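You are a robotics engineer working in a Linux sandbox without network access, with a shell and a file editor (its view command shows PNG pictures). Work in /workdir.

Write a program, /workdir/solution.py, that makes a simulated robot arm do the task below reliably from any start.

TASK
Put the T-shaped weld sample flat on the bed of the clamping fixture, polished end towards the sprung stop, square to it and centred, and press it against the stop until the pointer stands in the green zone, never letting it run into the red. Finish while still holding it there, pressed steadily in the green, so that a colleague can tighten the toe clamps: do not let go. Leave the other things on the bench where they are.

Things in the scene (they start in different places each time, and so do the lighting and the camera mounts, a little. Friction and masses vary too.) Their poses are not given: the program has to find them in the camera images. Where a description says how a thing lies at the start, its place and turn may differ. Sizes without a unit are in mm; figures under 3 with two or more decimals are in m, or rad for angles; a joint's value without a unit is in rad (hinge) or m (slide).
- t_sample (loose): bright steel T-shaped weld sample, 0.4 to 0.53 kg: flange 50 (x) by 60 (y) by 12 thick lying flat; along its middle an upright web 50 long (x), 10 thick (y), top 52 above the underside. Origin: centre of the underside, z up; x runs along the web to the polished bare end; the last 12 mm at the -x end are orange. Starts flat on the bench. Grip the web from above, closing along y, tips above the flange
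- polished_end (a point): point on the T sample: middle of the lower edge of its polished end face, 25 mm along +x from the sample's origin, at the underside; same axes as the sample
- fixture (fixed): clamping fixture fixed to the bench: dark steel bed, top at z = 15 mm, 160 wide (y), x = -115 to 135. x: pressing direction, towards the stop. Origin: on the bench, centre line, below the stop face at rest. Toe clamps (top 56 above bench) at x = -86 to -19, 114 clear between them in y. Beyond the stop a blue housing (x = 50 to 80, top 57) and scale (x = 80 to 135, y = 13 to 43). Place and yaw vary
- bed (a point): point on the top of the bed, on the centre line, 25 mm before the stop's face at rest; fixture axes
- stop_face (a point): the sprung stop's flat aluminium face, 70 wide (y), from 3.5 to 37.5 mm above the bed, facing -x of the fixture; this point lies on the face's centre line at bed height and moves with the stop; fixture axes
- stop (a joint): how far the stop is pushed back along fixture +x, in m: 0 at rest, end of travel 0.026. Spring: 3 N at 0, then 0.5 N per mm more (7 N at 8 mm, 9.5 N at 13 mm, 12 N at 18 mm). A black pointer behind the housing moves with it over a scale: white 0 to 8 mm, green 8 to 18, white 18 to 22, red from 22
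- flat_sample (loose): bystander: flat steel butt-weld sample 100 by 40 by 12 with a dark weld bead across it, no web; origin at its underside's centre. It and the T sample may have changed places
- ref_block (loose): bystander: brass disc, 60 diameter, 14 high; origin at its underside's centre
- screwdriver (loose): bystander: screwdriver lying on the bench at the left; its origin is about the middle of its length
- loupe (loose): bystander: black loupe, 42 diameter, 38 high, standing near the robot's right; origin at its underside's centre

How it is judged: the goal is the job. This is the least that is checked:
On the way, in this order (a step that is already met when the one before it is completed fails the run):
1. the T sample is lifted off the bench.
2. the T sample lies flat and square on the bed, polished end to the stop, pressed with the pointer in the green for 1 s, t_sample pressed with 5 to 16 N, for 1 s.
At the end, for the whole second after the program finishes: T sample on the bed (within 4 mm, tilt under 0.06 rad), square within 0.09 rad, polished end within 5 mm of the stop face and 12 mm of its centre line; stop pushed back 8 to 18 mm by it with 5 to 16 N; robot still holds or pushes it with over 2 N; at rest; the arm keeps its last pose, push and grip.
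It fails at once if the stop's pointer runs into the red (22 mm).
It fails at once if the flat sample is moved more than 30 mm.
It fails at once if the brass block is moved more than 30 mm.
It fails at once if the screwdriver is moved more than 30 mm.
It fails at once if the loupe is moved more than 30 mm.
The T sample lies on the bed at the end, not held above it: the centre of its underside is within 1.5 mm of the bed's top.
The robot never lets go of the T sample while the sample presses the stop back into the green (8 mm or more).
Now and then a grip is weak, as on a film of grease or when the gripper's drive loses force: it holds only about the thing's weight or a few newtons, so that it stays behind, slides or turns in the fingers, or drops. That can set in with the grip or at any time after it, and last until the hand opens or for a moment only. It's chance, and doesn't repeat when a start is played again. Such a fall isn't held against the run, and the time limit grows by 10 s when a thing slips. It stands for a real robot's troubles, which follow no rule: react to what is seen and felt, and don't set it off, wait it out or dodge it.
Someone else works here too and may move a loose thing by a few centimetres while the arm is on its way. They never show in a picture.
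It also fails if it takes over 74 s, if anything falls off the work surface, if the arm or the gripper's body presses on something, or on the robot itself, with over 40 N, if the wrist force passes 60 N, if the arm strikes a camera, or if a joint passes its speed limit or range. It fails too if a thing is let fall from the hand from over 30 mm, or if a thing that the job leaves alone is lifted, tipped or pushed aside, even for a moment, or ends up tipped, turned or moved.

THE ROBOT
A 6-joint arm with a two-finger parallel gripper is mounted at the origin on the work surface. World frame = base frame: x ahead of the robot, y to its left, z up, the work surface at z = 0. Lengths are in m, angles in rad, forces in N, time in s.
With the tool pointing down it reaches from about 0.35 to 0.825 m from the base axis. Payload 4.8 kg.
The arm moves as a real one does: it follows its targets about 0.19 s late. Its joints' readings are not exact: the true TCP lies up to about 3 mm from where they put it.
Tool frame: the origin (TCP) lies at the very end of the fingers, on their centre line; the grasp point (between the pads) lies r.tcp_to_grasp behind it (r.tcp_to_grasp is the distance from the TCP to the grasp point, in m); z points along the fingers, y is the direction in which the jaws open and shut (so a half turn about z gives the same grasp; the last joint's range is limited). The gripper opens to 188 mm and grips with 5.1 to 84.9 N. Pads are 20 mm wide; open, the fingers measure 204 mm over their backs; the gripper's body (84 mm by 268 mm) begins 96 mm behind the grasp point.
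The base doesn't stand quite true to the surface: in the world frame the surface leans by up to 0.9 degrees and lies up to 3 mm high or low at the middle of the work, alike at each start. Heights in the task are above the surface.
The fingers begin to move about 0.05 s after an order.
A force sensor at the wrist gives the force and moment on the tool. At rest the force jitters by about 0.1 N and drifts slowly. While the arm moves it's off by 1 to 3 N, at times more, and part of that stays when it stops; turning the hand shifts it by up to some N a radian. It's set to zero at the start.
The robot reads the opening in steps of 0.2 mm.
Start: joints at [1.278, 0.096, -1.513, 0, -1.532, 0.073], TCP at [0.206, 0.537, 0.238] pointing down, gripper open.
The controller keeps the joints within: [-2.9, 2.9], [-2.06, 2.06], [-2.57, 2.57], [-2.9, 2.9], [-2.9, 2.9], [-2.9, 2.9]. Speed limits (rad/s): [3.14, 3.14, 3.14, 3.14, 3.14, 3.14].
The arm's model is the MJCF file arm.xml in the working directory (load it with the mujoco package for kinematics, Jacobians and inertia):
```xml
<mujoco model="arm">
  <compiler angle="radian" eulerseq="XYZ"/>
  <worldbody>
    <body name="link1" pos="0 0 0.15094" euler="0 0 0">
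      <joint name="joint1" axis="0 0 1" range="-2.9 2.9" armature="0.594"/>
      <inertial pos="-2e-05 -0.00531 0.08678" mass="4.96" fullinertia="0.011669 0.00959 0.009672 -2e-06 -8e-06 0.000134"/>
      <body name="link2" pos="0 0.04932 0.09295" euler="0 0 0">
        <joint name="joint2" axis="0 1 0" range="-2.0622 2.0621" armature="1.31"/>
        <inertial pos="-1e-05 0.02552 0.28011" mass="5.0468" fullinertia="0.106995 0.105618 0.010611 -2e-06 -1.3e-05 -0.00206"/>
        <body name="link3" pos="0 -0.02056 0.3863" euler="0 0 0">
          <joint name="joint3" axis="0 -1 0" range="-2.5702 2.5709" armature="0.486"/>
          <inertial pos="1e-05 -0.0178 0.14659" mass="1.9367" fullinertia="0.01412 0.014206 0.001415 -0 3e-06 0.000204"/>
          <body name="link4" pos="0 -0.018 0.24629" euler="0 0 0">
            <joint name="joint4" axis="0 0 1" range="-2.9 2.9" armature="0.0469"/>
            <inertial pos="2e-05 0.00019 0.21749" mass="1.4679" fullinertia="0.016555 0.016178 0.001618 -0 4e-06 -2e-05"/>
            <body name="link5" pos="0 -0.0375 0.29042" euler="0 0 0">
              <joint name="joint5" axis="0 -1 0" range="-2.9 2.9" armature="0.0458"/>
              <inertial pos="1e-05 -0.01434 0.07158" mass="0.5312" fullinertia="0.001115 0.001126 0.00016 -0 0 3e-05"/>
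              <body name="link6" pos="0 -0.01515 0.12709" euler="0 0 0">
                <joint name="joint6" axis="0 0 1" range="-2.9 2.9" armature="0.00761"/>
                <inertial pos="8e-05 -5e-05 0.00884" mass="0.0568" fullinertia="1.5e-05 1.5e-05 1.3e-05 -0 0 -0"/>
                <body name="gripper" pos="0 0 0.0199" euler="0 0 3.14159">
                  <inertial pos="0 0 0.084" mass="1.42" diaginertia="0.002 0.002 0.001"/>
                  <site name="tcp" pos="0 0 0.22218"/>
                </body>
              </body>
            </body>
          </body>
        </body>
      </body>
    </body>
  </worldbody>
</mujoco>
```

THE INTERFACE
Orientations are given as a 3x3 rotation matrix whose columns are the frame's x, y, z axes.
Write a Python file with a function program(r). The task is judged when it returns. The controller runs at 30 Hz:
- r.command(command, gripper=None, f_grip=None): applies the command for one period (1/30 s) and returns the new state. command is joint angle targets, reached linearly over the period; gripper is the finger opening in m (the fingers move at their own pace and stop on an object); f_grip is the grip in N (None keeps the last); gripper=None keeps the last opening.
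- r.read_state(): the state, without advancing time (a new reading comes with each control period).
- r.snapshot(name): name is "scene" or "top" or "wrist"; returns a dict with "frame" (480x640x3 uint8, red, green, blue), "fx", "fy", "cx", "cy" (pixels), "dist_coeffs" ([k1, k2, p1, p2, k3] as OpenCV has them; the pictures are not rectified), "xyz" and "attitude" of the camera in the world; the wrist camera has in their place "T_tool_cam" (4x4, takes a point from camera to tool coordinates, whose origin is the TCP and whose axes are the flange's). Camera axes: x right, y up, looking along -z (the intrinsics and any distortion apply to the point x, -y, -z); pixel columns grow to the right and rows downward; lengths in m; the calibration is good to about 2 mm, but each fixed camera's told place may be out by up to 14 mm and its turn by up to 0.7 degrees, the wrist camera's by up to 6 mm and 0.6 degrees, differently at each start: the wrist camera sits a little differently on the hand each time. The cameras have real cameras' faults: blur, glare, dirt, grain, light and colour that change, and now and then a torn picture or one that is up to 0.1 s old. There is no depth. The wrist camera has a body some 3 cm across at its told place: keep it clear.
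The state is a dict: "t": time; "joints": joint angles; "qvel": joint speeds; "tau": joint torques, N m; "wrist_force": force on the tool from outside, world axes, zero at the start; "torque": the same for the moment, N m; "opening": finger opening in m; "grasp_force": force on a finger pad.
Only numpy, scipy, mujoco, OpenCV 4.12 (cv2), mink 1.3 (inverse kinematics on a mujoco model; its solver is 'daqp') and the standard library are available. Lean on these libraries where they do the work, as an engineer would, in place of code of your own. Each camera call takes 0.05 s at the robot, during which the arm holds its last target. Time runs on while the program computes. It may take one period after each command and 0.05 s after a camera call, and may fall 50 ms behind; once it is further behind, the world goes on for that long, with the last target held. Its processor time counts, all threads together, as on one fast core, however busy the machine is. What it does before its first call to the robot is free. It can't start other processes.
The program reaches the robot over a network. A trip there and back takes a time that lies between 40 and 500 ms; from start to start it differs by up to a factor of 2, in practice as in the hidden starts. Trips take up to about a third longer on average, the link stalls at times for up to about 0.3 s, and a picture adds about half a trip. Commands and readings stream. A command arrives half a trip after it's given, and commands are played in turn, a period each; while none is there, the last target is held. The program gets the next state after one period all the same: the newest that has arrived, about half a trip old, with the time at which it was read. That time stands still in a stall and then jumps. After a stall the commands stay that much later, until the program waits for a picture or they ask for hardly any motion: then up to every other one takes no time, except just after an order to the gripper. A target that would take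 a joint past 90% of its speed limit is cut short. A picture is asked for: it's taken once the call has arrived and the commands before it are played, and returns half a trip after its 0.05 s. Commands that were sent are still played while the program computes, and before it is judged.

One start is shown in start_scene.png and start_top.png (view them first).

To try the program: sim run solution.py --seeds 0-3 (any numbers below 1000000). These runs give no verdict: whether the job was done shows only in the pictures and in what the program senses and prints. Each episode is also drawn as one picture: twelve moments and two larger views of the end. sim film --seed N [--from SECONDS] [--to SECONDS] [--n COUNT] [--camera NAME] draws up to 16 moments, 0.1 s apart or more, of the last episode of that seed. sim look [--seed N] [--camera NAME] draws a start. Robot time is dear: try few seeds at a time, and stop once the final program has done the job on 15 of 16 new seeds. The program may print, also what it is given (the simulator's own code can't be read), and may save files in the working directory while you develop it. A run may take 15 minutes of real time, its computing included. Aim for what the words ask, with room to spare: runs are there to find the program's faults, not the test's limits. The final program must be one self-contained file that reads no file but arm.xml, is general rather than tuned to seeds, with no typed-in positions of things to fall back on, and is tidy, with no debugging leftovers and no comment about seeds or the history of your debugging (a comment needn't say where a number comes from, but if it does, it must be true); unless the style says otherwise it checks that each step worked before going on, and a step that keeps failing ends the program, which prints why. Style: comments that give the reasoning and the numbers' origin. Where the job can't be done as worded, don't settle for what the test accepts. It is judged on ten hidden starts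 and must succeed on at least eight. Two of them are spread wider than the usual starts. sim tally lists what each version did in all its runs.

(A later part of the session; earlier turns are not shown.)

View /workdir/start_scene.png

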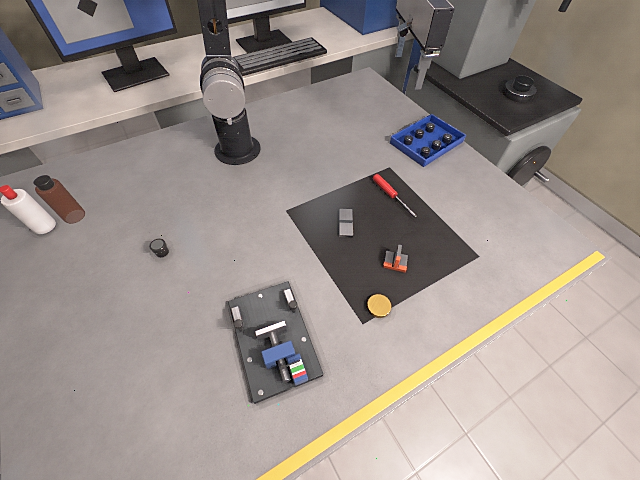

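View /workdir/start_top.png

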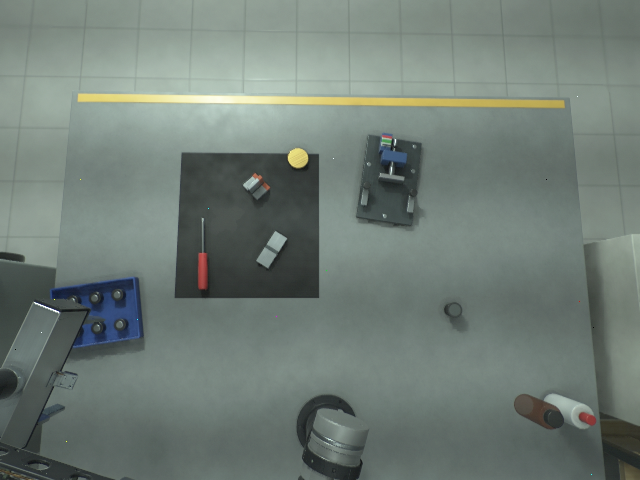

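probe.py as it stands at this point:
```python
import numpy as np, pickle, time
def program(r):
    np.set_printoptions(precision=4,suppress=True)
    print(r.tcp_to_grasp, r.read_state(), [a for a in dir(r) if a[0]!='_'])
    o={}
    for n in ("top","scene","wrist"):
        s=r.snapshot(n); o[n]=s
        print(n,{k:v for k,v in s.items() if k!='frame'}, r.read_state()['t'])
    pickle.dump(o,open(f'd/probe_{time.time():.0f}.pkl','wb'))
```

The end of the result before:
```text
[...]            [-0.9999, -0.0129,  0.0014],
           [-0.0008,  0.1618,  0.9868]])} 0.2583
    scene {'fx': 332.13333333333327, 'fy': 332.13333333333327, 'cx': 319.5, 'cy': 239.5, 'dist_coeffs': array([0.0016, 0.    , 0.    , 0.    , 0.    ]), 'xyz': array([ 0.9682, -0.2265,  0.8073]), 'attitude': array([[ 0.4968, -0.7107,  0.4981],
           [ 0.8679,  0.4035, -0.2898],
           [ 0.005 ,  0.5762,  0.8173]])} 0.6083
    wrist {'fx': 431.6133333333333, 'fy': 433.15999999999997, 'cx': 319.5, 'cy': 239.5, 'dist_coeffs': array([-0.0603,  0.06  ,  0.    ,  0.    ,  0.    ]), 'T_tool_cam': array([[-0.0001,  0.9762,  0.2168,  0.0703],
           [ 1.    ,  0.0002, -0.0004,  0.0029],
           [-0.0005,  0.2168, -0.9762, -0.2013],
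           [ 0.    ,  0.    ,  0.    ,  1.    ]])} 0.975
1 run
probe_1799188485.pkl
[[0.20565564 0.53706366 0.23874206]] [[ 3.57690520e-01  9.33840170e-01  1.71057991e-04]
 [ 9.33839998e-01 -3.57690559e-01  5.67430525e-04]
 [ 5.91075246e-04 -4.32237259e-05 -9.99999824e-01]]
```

```bash
cd /workdir; for s in $(seq 7 24); do sim look --seed $s --camera top >/dev/null; done; mkdir -p tops; for i in 1 2 3 4 5 6; do cp pics/look_$i.png tops/$i.png; done; for i in $(seq 7 24); do cp pics/look_$((i+1)).png tops/$i.png; done; cp start_top.png tops/0.png; python -c "
import cv2,numpy as np
I=[cv2.resize(cv2.imread(f'tops/{i}.png')[110:330,150:490],None,fx=1.45,fy=1.45,interpolation=cv2.INTER_CUBIC) for i in range(5,25)]
cv2.imwrite('m.png',np.vstack([np.hstack(I[i:i+4]) for i in range(0,20,4)]))"
```

View /workdir/m.png

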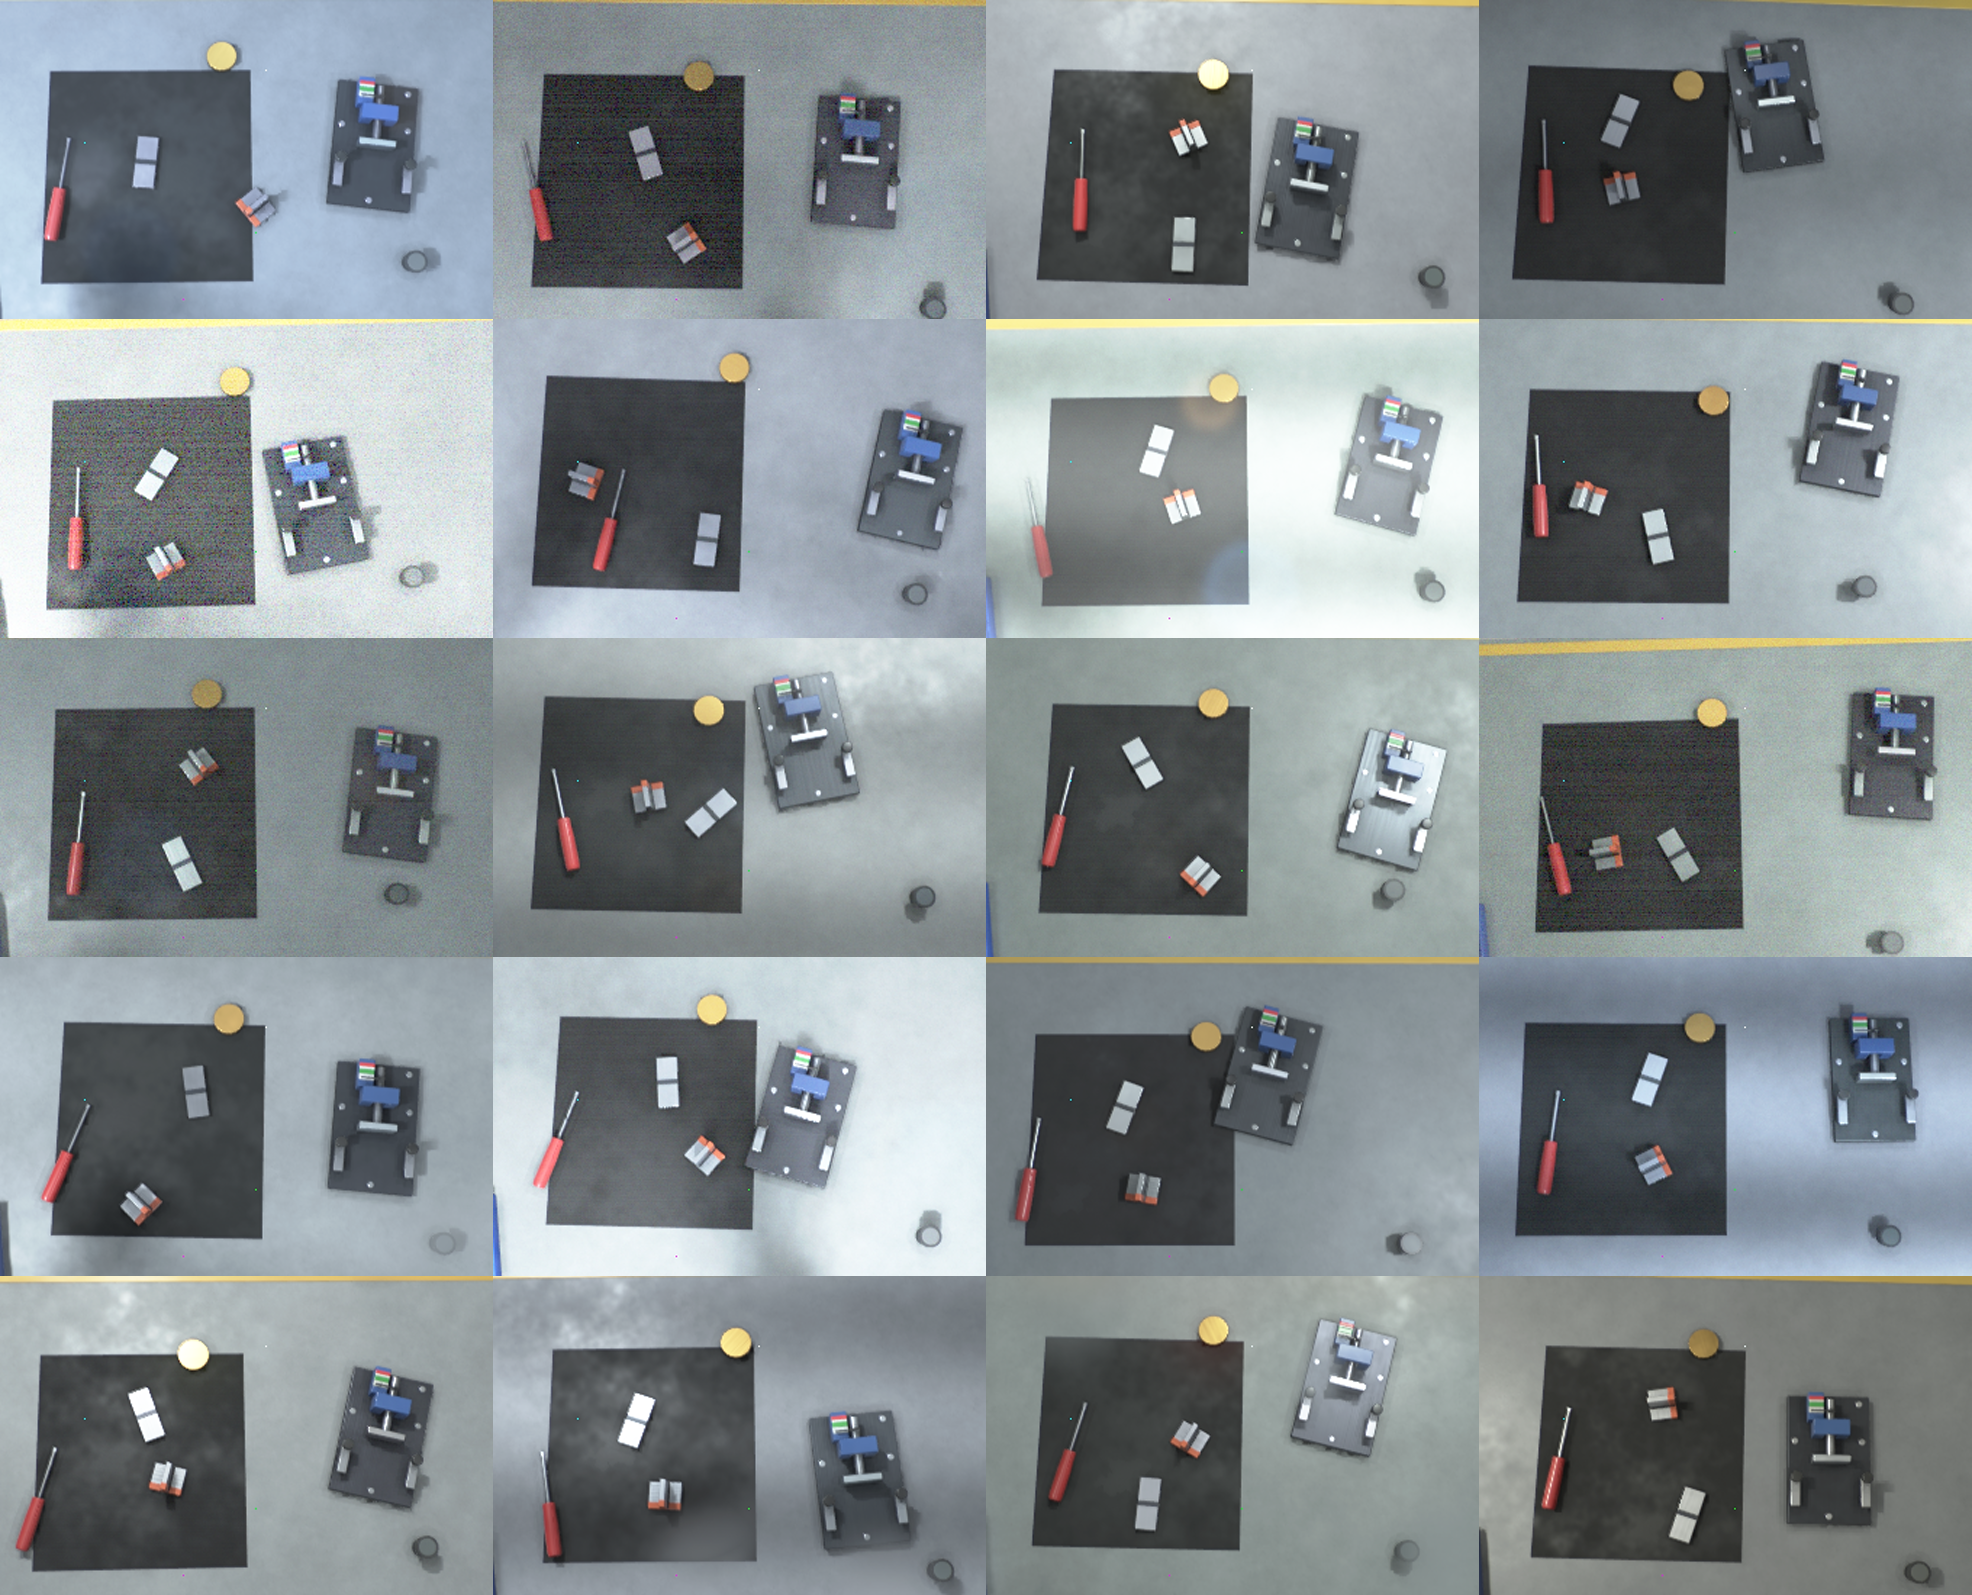

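```bash
cd /workdir; cat > probe.py <<'E'
import numpy as np, pickle, time, mujoco, mink, cv2
M=mujoco.MjModel.from_xml_path('arm.xml')
def down(y):
    c,s=np.cos(y),np.sin(y); return np.array([[c,s,0],[s,-c,0],[0,0,-1.]])
class Arm:
    def __init__(s,r):
        s.r=r; s.c=mink.Configuration(M); s.task=mink.FrameTask('tcp','site',1,1); s.st=r.read_state(); s.c.update(s.st['joints'])
        T=s.c.get_transform_frame_to_world('tcp','site').as_matrix(); s.p=np.r_[T[:3,3],np.arctan2(T[1,0],T[0,0])]; s.log=[]
    def step(s,p,**k):
        s.task.set_target(mink.SE3.from_rotation_and_translation(mink.SO3.from_matrix(down(p[3])),p[:3]))
        for _ in range(3): s.c.integrate_inplace(mink.solve_ik(s.c,[s.task],1,'daqp',1e-6),1)
        s.p=np.array(p); s.st=s.r.command(s.c.q,**k); s.log.append((s.p,s.c.q,s.st))
    def move(s,p,T):
        a=s.p.copy(); n=int(T*30)
        for i in range(1,n+1):
            u=i/n; s.step(a+(np.array(p)-a)*(10*u**3-15*u**4+6*u**5))
    def wait(s,T,**k):
        for i in range(int(T*30)): s.step(s.p,**k); k={}
def back(s,u,v,z):
    d=s['attitude']@[(u-s['cx'])/s['fx'],-(v-s['cy'])/s['fy'],-1]; return s['xyz']+d*(z-s['xyz'][2])/d[2]
def program(r):
    a=Arm(r); S=[]
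    def snap():
        a.wait(.6); s=r.snapshot('wrist'); s['st']=r.read_state(); s['p']=a.p; S.append(s)
    top=r.snapshot('top')
    t=back(top,257,186,.02); f=back(top,391,180,.05); print(t,f)
    a.move([f[0]-.02,f[1],.15,-.1],3); snap()
    a.wait(.5,gripper=.06)
    a.move([f[0]-.04,f[1],.08,-.1],1); snap()
    a.move([f[0]-.04,f[1],.04,-.1],1); snap()
    a.move([f[0]-.04,f[1],.12,-.1],1)
    a.move([t[0]+.02,t[1]-.02,.10,2.4],3); snap()
    a.move([t[0],t[1],.07,2.4],1); snap()
    a.wait(1.,gripper=.01); snap()
    pickle.dump((top,S,a.log),open('d/p0.pkl','wb'))
    I=[s['frame'][...,::-1] for s in S]
    cv2.imwrite('m.png',np.vstack([np.hstack(I[:3]),np.hstack(I[3:])]))
E
sim run probe.py --seeds 0
```

View /workdir/m.png

```text
seed 0: ran (19.07 s, 0.1 s of it while the program computed)
  peaks (forces smoothed over 0.04 s; joint_speed as a share of its limit): {'wrist_N': 3.13, 'joint_speed': 0.4}
  printed:
    [0.6841829  0.20126421 0.02      ] [ 0.68739886 -0.1700883   0.05      ]
seed 0 drawn, picture: /workdir/pics/film_2_0.png
1 run
```

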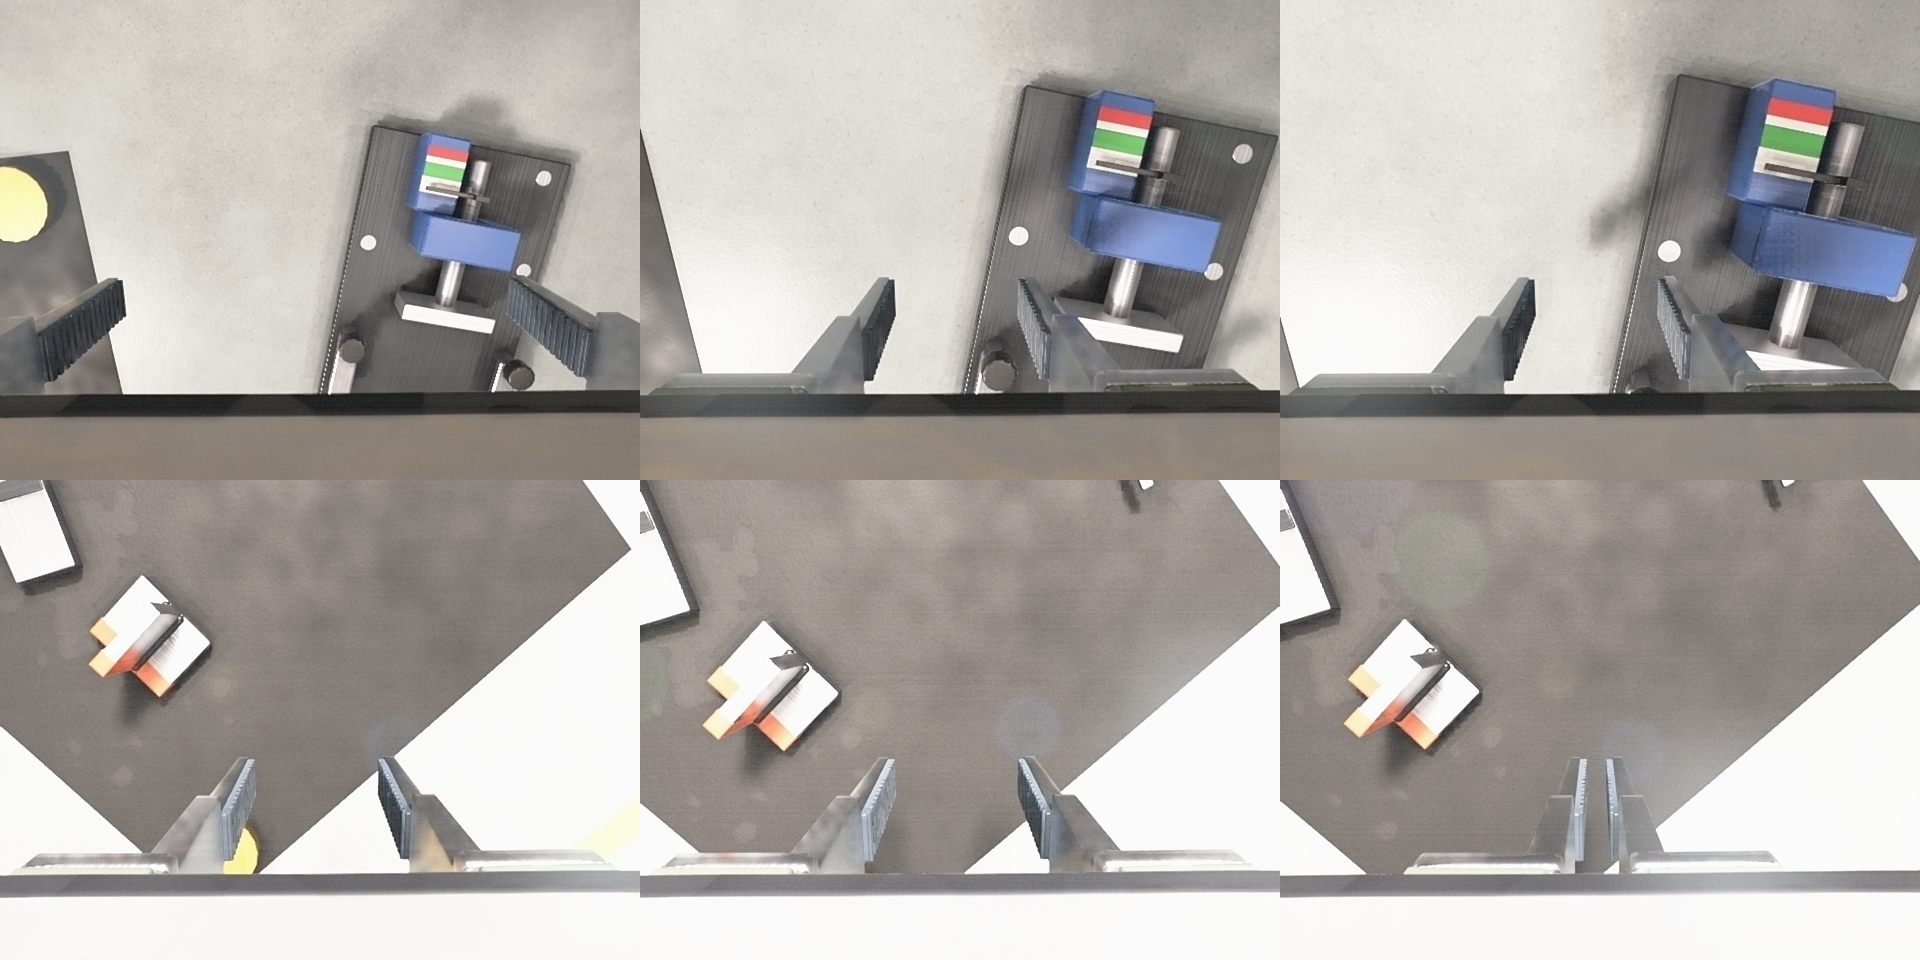

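```bash
cd /workdir; cat > an.py <<'E'
import pickle,numpy as np,cv2,mujoco
np.set_printoptions(precision=4,suppress=True,linewidth=200)
top,S,log=pickle.load(open('d/p0.pkl','rb'))
m=mujoco.MjModel.from_xml_path('arm.xml');d=mujoco.MjData(m)
def fk(q):
    d.qpos[:]=q;mujoco.mj_kinematics(m,d);T=np.eye(4);T[:3,3]=d.site_xpos[0];T[:3,:3]=d.site_xmat.reshape(3,3);return T
if __name__=='__main__':
  for p,q,st in log[::9]:
    T=fk(st['joints']);print('%.2f'%st['t'],p,((T[:3,3]-p[:3])*1e3).round(1),T[:2,2],st['wrist_force'].round(2),st['torque'].round(3),round(st['opening'],4))
  z=lambda i,y,x,k=4:cv2.resize(S[i]['frame'][y:y+1000//k,x:x+1000//k,::-1],(1000,1000),interpolation=cv2.INTER_CUBIC)
  cv2.imwrite('m.png',np.hstack([z(1,60,307,3),z(4,120,40)]))
E
python an.py
```

View /workdir/m.png

```text
0.29 [0.2034 0.5365 0.2322 1.2051] [-0.1 -0.1 -0.4] [-0.0066 -0.0061] [-0.2  -0.51 -1.63] [-0.022  0.016 -0.005] 0.1881
0.58 [0.2087 0.5283 0.2312 1.19  ] [-5.4  8.1  0.1] [-0.0065 -0.0058] [-0.7  -0.07 -1.79] [-0.012  0.018  0.013] 0.1881
0.89 [0.2344 0.4893 0.2267 1.1179] [-30.7  43.6   3.6] [-0.0021 -0.0017] [-0.37  0.09 -1.82] [ 0.017  0.034 -0.002] 0.1881
1.19 [0.286  0.4107 0.2176 0.9727] [-61.9  93.1  10.7] [-0.0008  0.0003] [ 0.    0.74 -1.64] [0.046 0.048 0.005] 0.1881
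1.49 [0.3597 0.2985 0.2045 0.7655] [-90.2 138.8  16.7] [0.     0.0008] [ 0.89  1.3  -1.21] [ 0.026  0.023 -0.004] 0.1881
1.79 [0.4451 0.1685 0.1894 0.5254] [-107.2  167.3   20.2] [0.0008 0.0014] [-0.18  0.35 -2.31] [ 0.002 -0.015 -0.019] 0.1881
2.09 [0.5289 0.0408 0.1745 0.2895] [-108.9  170.3   22.3] [0.0039 0.0019] [ 3.02 -1.    0.74] [-0.067 -0.112 -0.02 ] 0.1881
2.39 [ 0.5984 -0.065   0.1622  0.0941] [-97.7 146.7  17.7] [-0.0043 -0.0016] [ 2.77 -3.71 -2.33] [-0.119 -0.113 -0.034] 0.1881
2.70 [ 0.6443 -0.1349  0.1541 -0.0351] [-67.   99.1  12.8] [-0.0013 -0.0005] [ 3.89 -2.67 -2.99] [-0.16  -0.129 -0.05 ] 0.1881
2.99 [ 0.6646 -0.1658  0.1505 -0.092 ] [-35.2  46.6   7. ] [ 0.0031 -0.0019] [ 4.24 -6.45 -1.43] [-0.223 -0.148 -0.054] 0.1881
3.30 [ 0.6674 -0.1701  0.15   -0.1   ] [-10.1   7.    2.1] [ 0.002  -0.0019] [ 4.36 -5.78 -1.94] [-0.244 -0.142 -0.055] 0.1881
3.58 [ 0.6674 -0.1701  0.15   -0.1   ] [-1.3 -0.3  0.3] [ 0.0003 -0.0015] [ 3.9  -4.71 -1.61] [-0.187 -0.112 -0.049] 0.1881
4.26 [ 0.6674 -0.1701  0.15   -0.1   ] [ 0.  -0.1  0. ] [ 0.     -0.0002] [ 3.99 -4.73 -1.71] [-0.177 -0.11  -0.045] 0.1881
4.56 [ 0.6674 -0.1701  0.15   -0.1   ] [-0. -0. -0.] [-0.     -0.0001] [ 3.97 -4.59 -1.8 ] [-0.205 -0.102 -0.056] 0.1783
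4.87 [ 0.667  -0.1701  0.1487 -0.1   ] [ 0.4 -0.   1.3] [-0. -0.] [ 3.83 -4.75 -1.69] [-0.188 -0.11  -0.061] 0.106
5.17 [ 0.6599 -0.1701  0.1236 -0.1   ] [ 7.5 -0.  26.3] [-0. -0.] [ 3.8  -4.76 -1.74] [-0.198 -0.119 -0.062] 0.0603
5.47 [ 0.6498 -0.1701  0.0885 -0.1   ] [13.2  0.5 42.3] [-0.0029  0.0005] [ 3.89 -4.94 -1.37] [-0.184 -0.146 -0.062] 0.0599
5.77 [ 0.6474 -0.1701  0.08   -0.1   ] [ 5.1  0.1 17.3] [-0.0021  0.0004] [ 4.47 -5.21 -1.64] [-0.187 -0.105 -0.045] 0.0599
6.07 [ 0.6474 -0.1701  0.08   -0.1   ] [0.1 0.  1.5] [-0.0012  0.0002] [ 4.05 -4.41 -1.64] [-0.183 -0.117 -0.058] 0.0599
6.73 [ 0.6474 -0.1701  0.08   -0.1   ] [ 0.  -0.   0.1] [ 0.0002 -0.0001] [ 4.37 -4.65 -1.64] [-0.179 -0.125 -0.064] 0.0599
7.05 [ 0.6474 -0.1701  0.0716 -0.1   ] [0.1 0.1 8.5] [0.0003 0.0003] [ 4.28 -4.78 -1.58] [-0.194 -0.127 -0.065] 0.0599
7.35 [ 0.6474 -0.1701  0.0505 -0.1   ] [ 0.8  0.  26.9] [ 0.0043 -0.0004] [ 4.6  -4.91 -1.2 ] [-0.201 -0.113 -0.063] 0.0599
7.64 [ 0.6474 -0.1701  0.0401 -0.1   ] [ 0.2  0.1 18. ] [0.0016 0.0001] [ 4.09 -4.93 -1.98] [-0.196 -0.124 -0.058] 0.0599
7.94 [ 0.6474 -0.1701  0.04   -0.1   ] [-0.1  0.2  2.4] [-0.0001  0.0005] [ 4.17 -4.68 -1.62] [-0.222 -0.14  -0.054] 0.0599
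8.24 [ 0.6474 -0.1701  0.04   -0.1   ] [0.1 0.1 0.2] [0.0003 0.0004] [ 4.26 -4.78 -1.28] [-0.186 -0.131 -0.049] 0.0599
8.92 [ 0.6474 -0.1701  0.0469 -0.1   ] [ 0.   0.1 -6.9] [0.0001 0.0004] [ 4.18 -4.87 -1.3 ] [-0.195 -0.133 -0.065] 0.0599
9.21 [ 0.6474 -0.1701  0.085  -0.1   ] [ -0.5   0.3 -45. ] [-0.0014  0.0007] [ 4.09 -5.43 -1.53] [-0.198 -0.148 -0.068] 0.0599
9.45 [ 0.6474 -0.1701  0.1172 -0.1   ] [ -3.4   0.8 -56.4] [-0.0101  0.0025] [ 4.33 -4.76 -1.17] [-0.183 -0.139 -0.059] 0.0599
9.82 [ 0.6474 -0.1698  0.12   -0.0979] [ -0.1  -0.1 -12.1] [-0.0003  0.0005] [ 4.53 -4.85 -1.51] [-0.188 -0.126 -0.06 ] 0.0599
10.11 [ 0.6488 -0.1617  0.1195 -0.04  ] [-1.5 -8.5 -0.6] [-0.0005 -0.0001] [ 4.05 -4.73 -1.34] [-0.176 -0.114 -0.053] 0.0599
10.41 [ 0.6529 -0.1357  0.118   0.1444] [ -5.  -31.6   2. ] [ 0.0003 -0.0003] [ 3.45 -4.53 -1.32] [-0.196 -0.126 -0.049] 0.0599
10.70 [ 0.6603 -0.0905  0.1155  0.4665] [ -7.5 -56.6   6.2] [ 0.0026 -0.0007] [ 5.11 -4.9  -0.02] [-0.166 -0.116 -0.052] 0.0599
11.01 [ 0.6699 -0.0307  0.1121  0.8917] [-10.7 -76.1   7.4] [ 0.0021 -0.0004] [ 3.38 -3.33 -1.65] [-0.128 -0.091 -0.036] 0.0599
11.31 [0.6805 0.0347 0.1083 1.3572] [-13.5 -85.8  10.1] [ 0.0042 -0.0003] [ 1.73 -2.45 -0.68] [-0.056 -0.047 -0.015] 0.0599
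11.61 [0.6903 0.0956 0.1049 1.7904] [-14.  -82.6   9.3] [0.0018 0.    ] [-1.24 -0.75 -1.31] [-0.007  0.043  0.005] 0.0599
11.91 [0.698  0.1428 0.1022 2.1263] [-10.1 -66.6   8.5] [0.0052 0.0007] [-1.42 -0.2  -0.67] [-0.008  0.124  0.019] 0.0599
12.20 [0.7025 0.1709 0.1006 2.3265] [ -7.6 -38.7   7.2] [0.005  0.0016] [-4.69  0.38 -0.39] [0.161 0.228 0.015] 0.0599
12.51 [0.7041 0.1807 0.1    2.3961] [ -3.7 -13.5   5.7] [0.0048 0.0014] [-5.69 -0.24 -2.09] [-0.059  0.212  0.006] 0.0599
12.82 [0.7042 0.1813 0.1    2.4   ] [-1.1  0.2  3.2] [0.0032 0.0009] [-5.81 -2.14 -1.83] [-0.087  0.228 -0.004] 0.0599
13.11 [0.7042 0.1813 0.1    2.4   ] [-0.3  0.7  0.5] [ 0.0004 -0.0001] [-5.58 -2.42 -1.46] [-0.103  0.224 -0.022] 0.0599
13.77 [0.7038 0.1816 0.0994 2.4   ] [0.1 0.3 0.6] [-0.0001 -0.0002] [-6.   -2.62 -1.33] [-0.099  0.246 -0.016] 0.0599
14.06 [0.6967 0.1888 0.0887 2.4   ] [ 7.3 -6.8 11.3] [-0.0001 -0.0002] [-6.06 -2.46 -1.38] [-0.104  0.25   0.003] 0.0599
14.37 [0.6866 0.1988 0.0737 2.4   ] [ 14.7 -16.5  16.9] [-0.001  -0.0005] [-5.67 -2.41 -1.7 ] [-0.092  0.191 -0.001] 0.0599
14.66 [0.6842 0.2013 0.07   2.4   ] [ 6.  -7.2  7.3] [-0.0012 -0.0005] [-6.35 -2.33 -1.99] [-0.077  0.226 -0.015] 0.0599
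14.96 [0.6842 0.2013 0.07   2.4   ] [-0.2  1.2  0.7] [-0.0004 -0.0004] [-5.81 -2.92 -1.48] [-0.153  0.228 -0.   ] 0.0599
15.63 [0.6842 0.2013 0.07   2.4   ] [-0.3  1.   0. ] [ 0.0001 -0.0002] [-5.65 -2.59 -1.5 ] [-0.099  0.233 -0.   ] 0.0599
15.93 [0.6842 0.2013 0.07   2.4   ] [0. 0. 0.] [ 0.0001 -0.0002] [-5.7  -2.15 -1.58] [-0.094  0.247 -0.01 ] 0.0501
16.23 [0.6842 0.2013 0.07   2.4   ] [ 0.  -0.1  0. ] [ 0.0001 -0.0001] [-5.79 -2.11 -1.6 ] [-0.093  0.223 -0.018] 0.0104
16.52 [0.6842 0.2013 0.07   2.4   ] [ 0.  -0.1  0. ] [ 0.     -0.0002] [-5.86 -2.09 -1.5 ] [-0.094  0.244 -0.   ] 0.01
16.83 [0.6842 0.2013 0.07   2.4   ] [ 0.  -0.1  0. ] [ 0.0001 -0.0002] [-5.88 -2.12 -1.63] [-0.091  0.24  -0.025] 0.01
17.13 [0.6842 0.2013 0.07   2.4   ] [ 0.  -0.1  0. ] [ 0.0001 -0.0001] [-5.82 -2.18 -1.53] [-0.099  0.232 -0.006] 0.01
```

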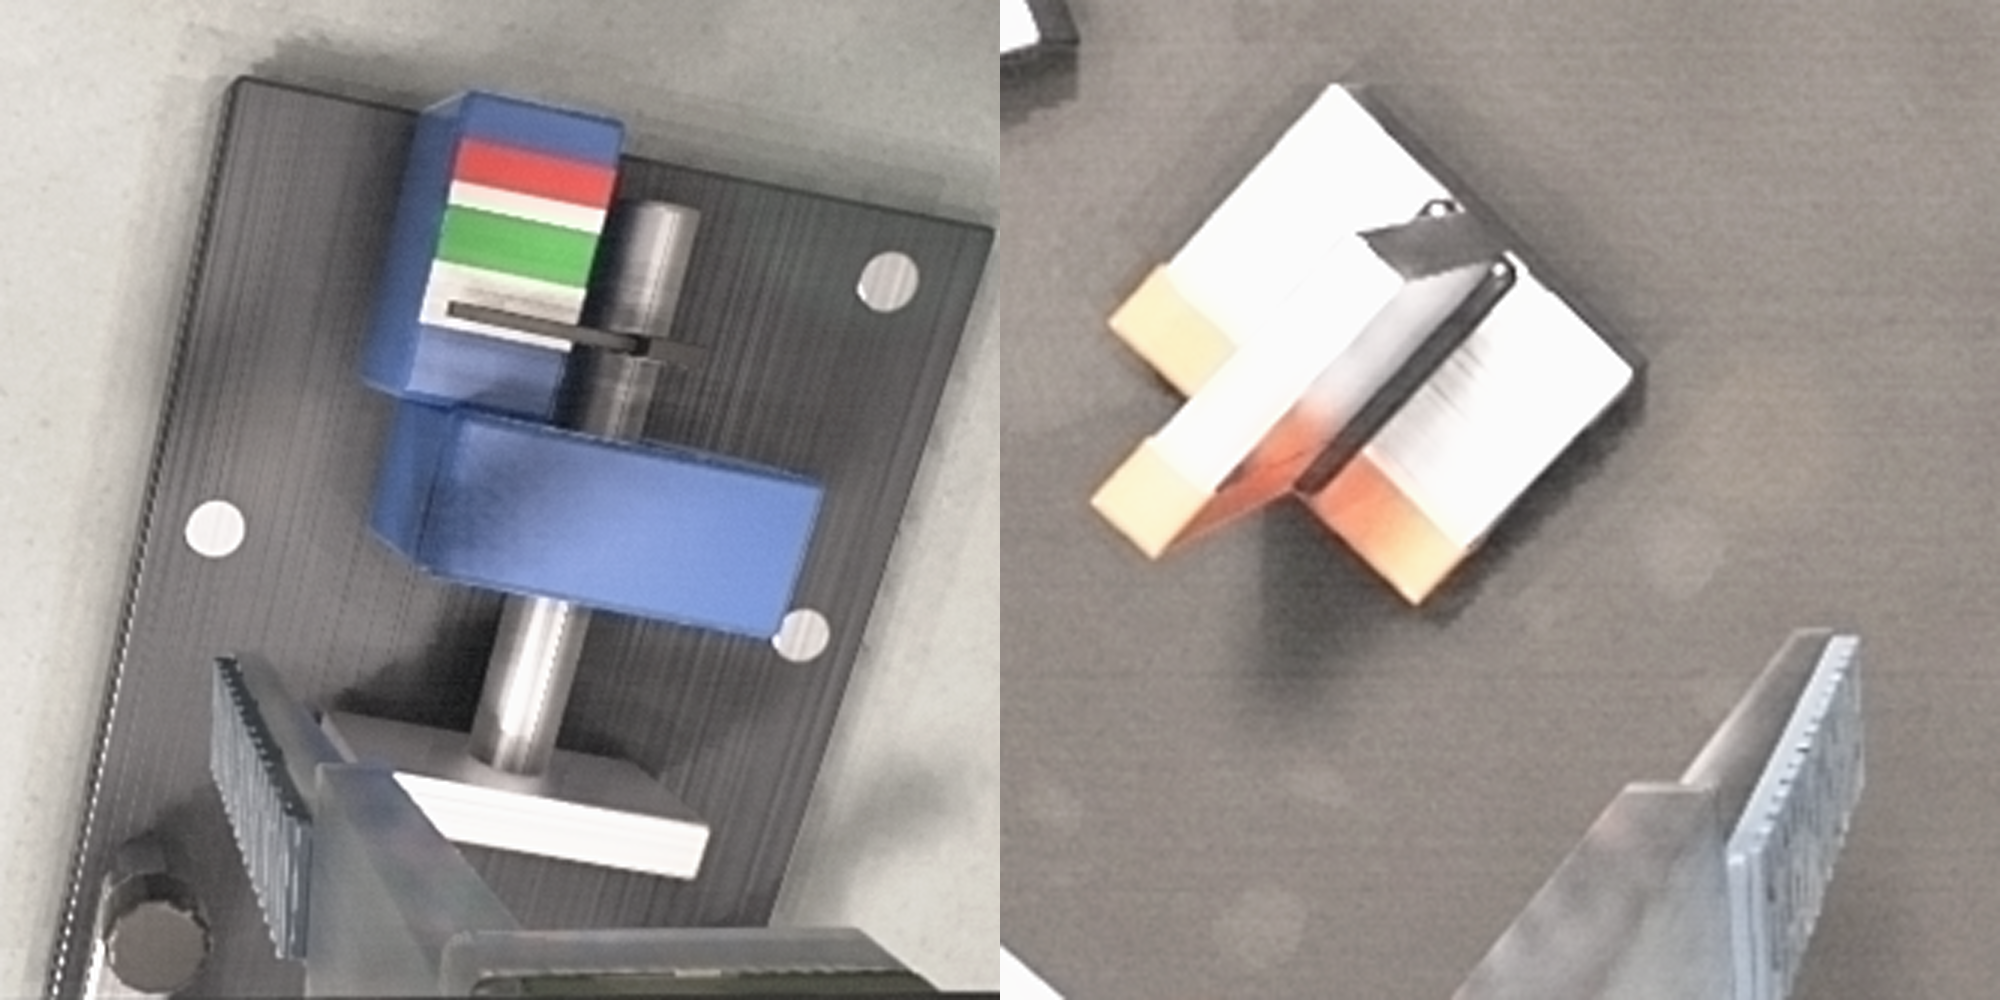

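```bash
cd /workdir; cat > an2.py <<'E'
from an import *
from scipy.optimize import least_squares
def proj(s,P):
    T=np.linalg.inv(fk(s['st']['joints'])@s['T_tool_cam']);c=(P@T[:3,:3].T+T[:3,3])*[1,-1,-1]
    return cv2.projectPoints(c,np.zeros(3),np.zeros(3),np.array([[s['fx'],0,s['cx']],[0,s['fy'],s['cy']],[0,0,1]]),s['dist_coeffs'])[0][:,0]
def W(p,X):
    c,s=np.cos(p[3]),np.sin(p[3]);return np.array(X,float).reshape(-1,3)*1e-3@np.array([[c,-s,0],[s,c,0],[0,0,1]]).T+p[:3]
px=lambda u:(np.array(u)+.5)/3.003-.5+[307,60]
X=[(135,80,15),(135,-80,15),(0,-35,52.5)];U=px([(238,76),(995,230),(694,878)])
X0=[(135,80,15),(135,-80,15),(0,-35,52.5),(0,35,52.5)];U0=np.array([(373,125),(572,164),(492,333),(402,318)])
r=least_squares(lambda p:np.r_[(proj(S[1],W(p,X))-U).ravel(),(proj(S[0],W(p,X0))-U0).ravel()],[.6,-.3,0,-.3]);p=r.x;print(p,r.fun)
def bk(u,z):
    return least_squares(lambda x:(proj(S[1],W(p,[*x,z]))-px(u)).ravel(),[50,0.]).x.round(1)
for n,z,us in [('house',57,[(460,414),(823,486),(782,642),(420,568)]),('stop',52.5,[(709,826),(694,878)]),('bolt',15.5,[(215,528),(888,281),(800,635)])]+[('scale',z,[(472,91),(626,122),(405,390),(560,420),(461,138),(453,180),(448,205),(437,259),(420,320),(588,287)]) for z in (50,54,57)]+[('ptr',57,[(448,309),(705,354)])]:
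    print(n,z,[list(map(float,bk(u,z))) for u in us])
# plan views
out=[]
for z in (15,55):
    xs,ys=np.meshgrid(np.arange(150,-130,-.3),np.arange(100,-100,-.3),indexing='ij')
    uv=proj(S[0],W(p,np.c_[xs.ravel(),ys.ravel(),np.full(xs.size,z)])).reshape(*xs.shape,2).astype('f')
    out.append(cv2.remap(S[0]['frame'][...,::-1],uv,None,cv2.INTER_CUBIC))
cv2.imwrite('m.png',np.hstack(out))
for s in S:
    T=fk(s['st']['joints']);o=s['st']['opening']/2
    print(proj(s,np.array([[x,y,0] for x in (.01,-.01) for y in (-o,o)])@T[:3,:3].T+T[:3,3]).ravel().round(1))
cv2.imwrite('m2.png',np.vstack([cv2.resize(S[i]['frame'][260:420,:,::-1],None,fx=3,fy=3,interpolation=cv2.INTER_CUBIC) for i in (0,3,5)]))
E
python an2.py
```

View /workdir/m.png

View /workdir/m2.png

```text
[ 0.5948 -0.2626 -0.0031 -0.2778] [-0.416   1.1488  1.2508 -0.5623 -1.0092 -0.1268  0.5841  0.201   0.3425 -0.4031 -0.6407 -0.3059 -0.0489 -0.0958]
house 57 [[80.8, 34.5], [80.0, -33.8], [50.5, -35.3], [52.3, 34.9]]
stop 52.5 [[11.2, -35.3], [0.0, -35.6]]
bolt 15.5 [[45.3, 65.9], [120.9, -60.8], [44.7, -65.8]]
scale 50 [[135.4, 43.6], [135.4, 15.6], [82.8, 43.1], [82.6, 13.6], [127.4, 43.6], [120.2, 43.3], [115.9, 43.1], [106.5, 42.8], [95.5, 43.3], [106.7, 14.8]]
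scale 54 [[134.7, 44.7], [134.7, 17.3], [83.0, 44.3], [82.8, 15.3], [126.9, 44.8], [119.8, 44.5], [115.6, 44.3], [106.3, 44.0], [95.5, 44.5], [106.5, 16.5]]
scale 57 [[134.2, 45.6], [134.2, 18.5], [83.1, 45.2], [83.0, 16.6], [126.4, 45.6], [119.5, 45.3], [115.3, 45.2], [106.1, 44.9], [95.5, 45.4], [106.3, 17.7]]
ptr 57 [[98.2, 41.0], [98.9, -5.9]]
[121.6 270.7 505.3 270.6 125.7 309.1 501.5 309.1]
[251.7 270.9 375.  270.9 253.2 309.7 373.8 309.7]
[251.7 270.9 375.  270.9 253.2 309.7 373.8 309.7]
[251.7 270.9 375.  270.9 253.2 309.7 373.8 309.7]
[251.7 270.9 375.  270.9 253.2 309.7 373.8 309.7]
[303.1 270.9 323.6 270.9 303.4 309.7 323.5 309.7]
```

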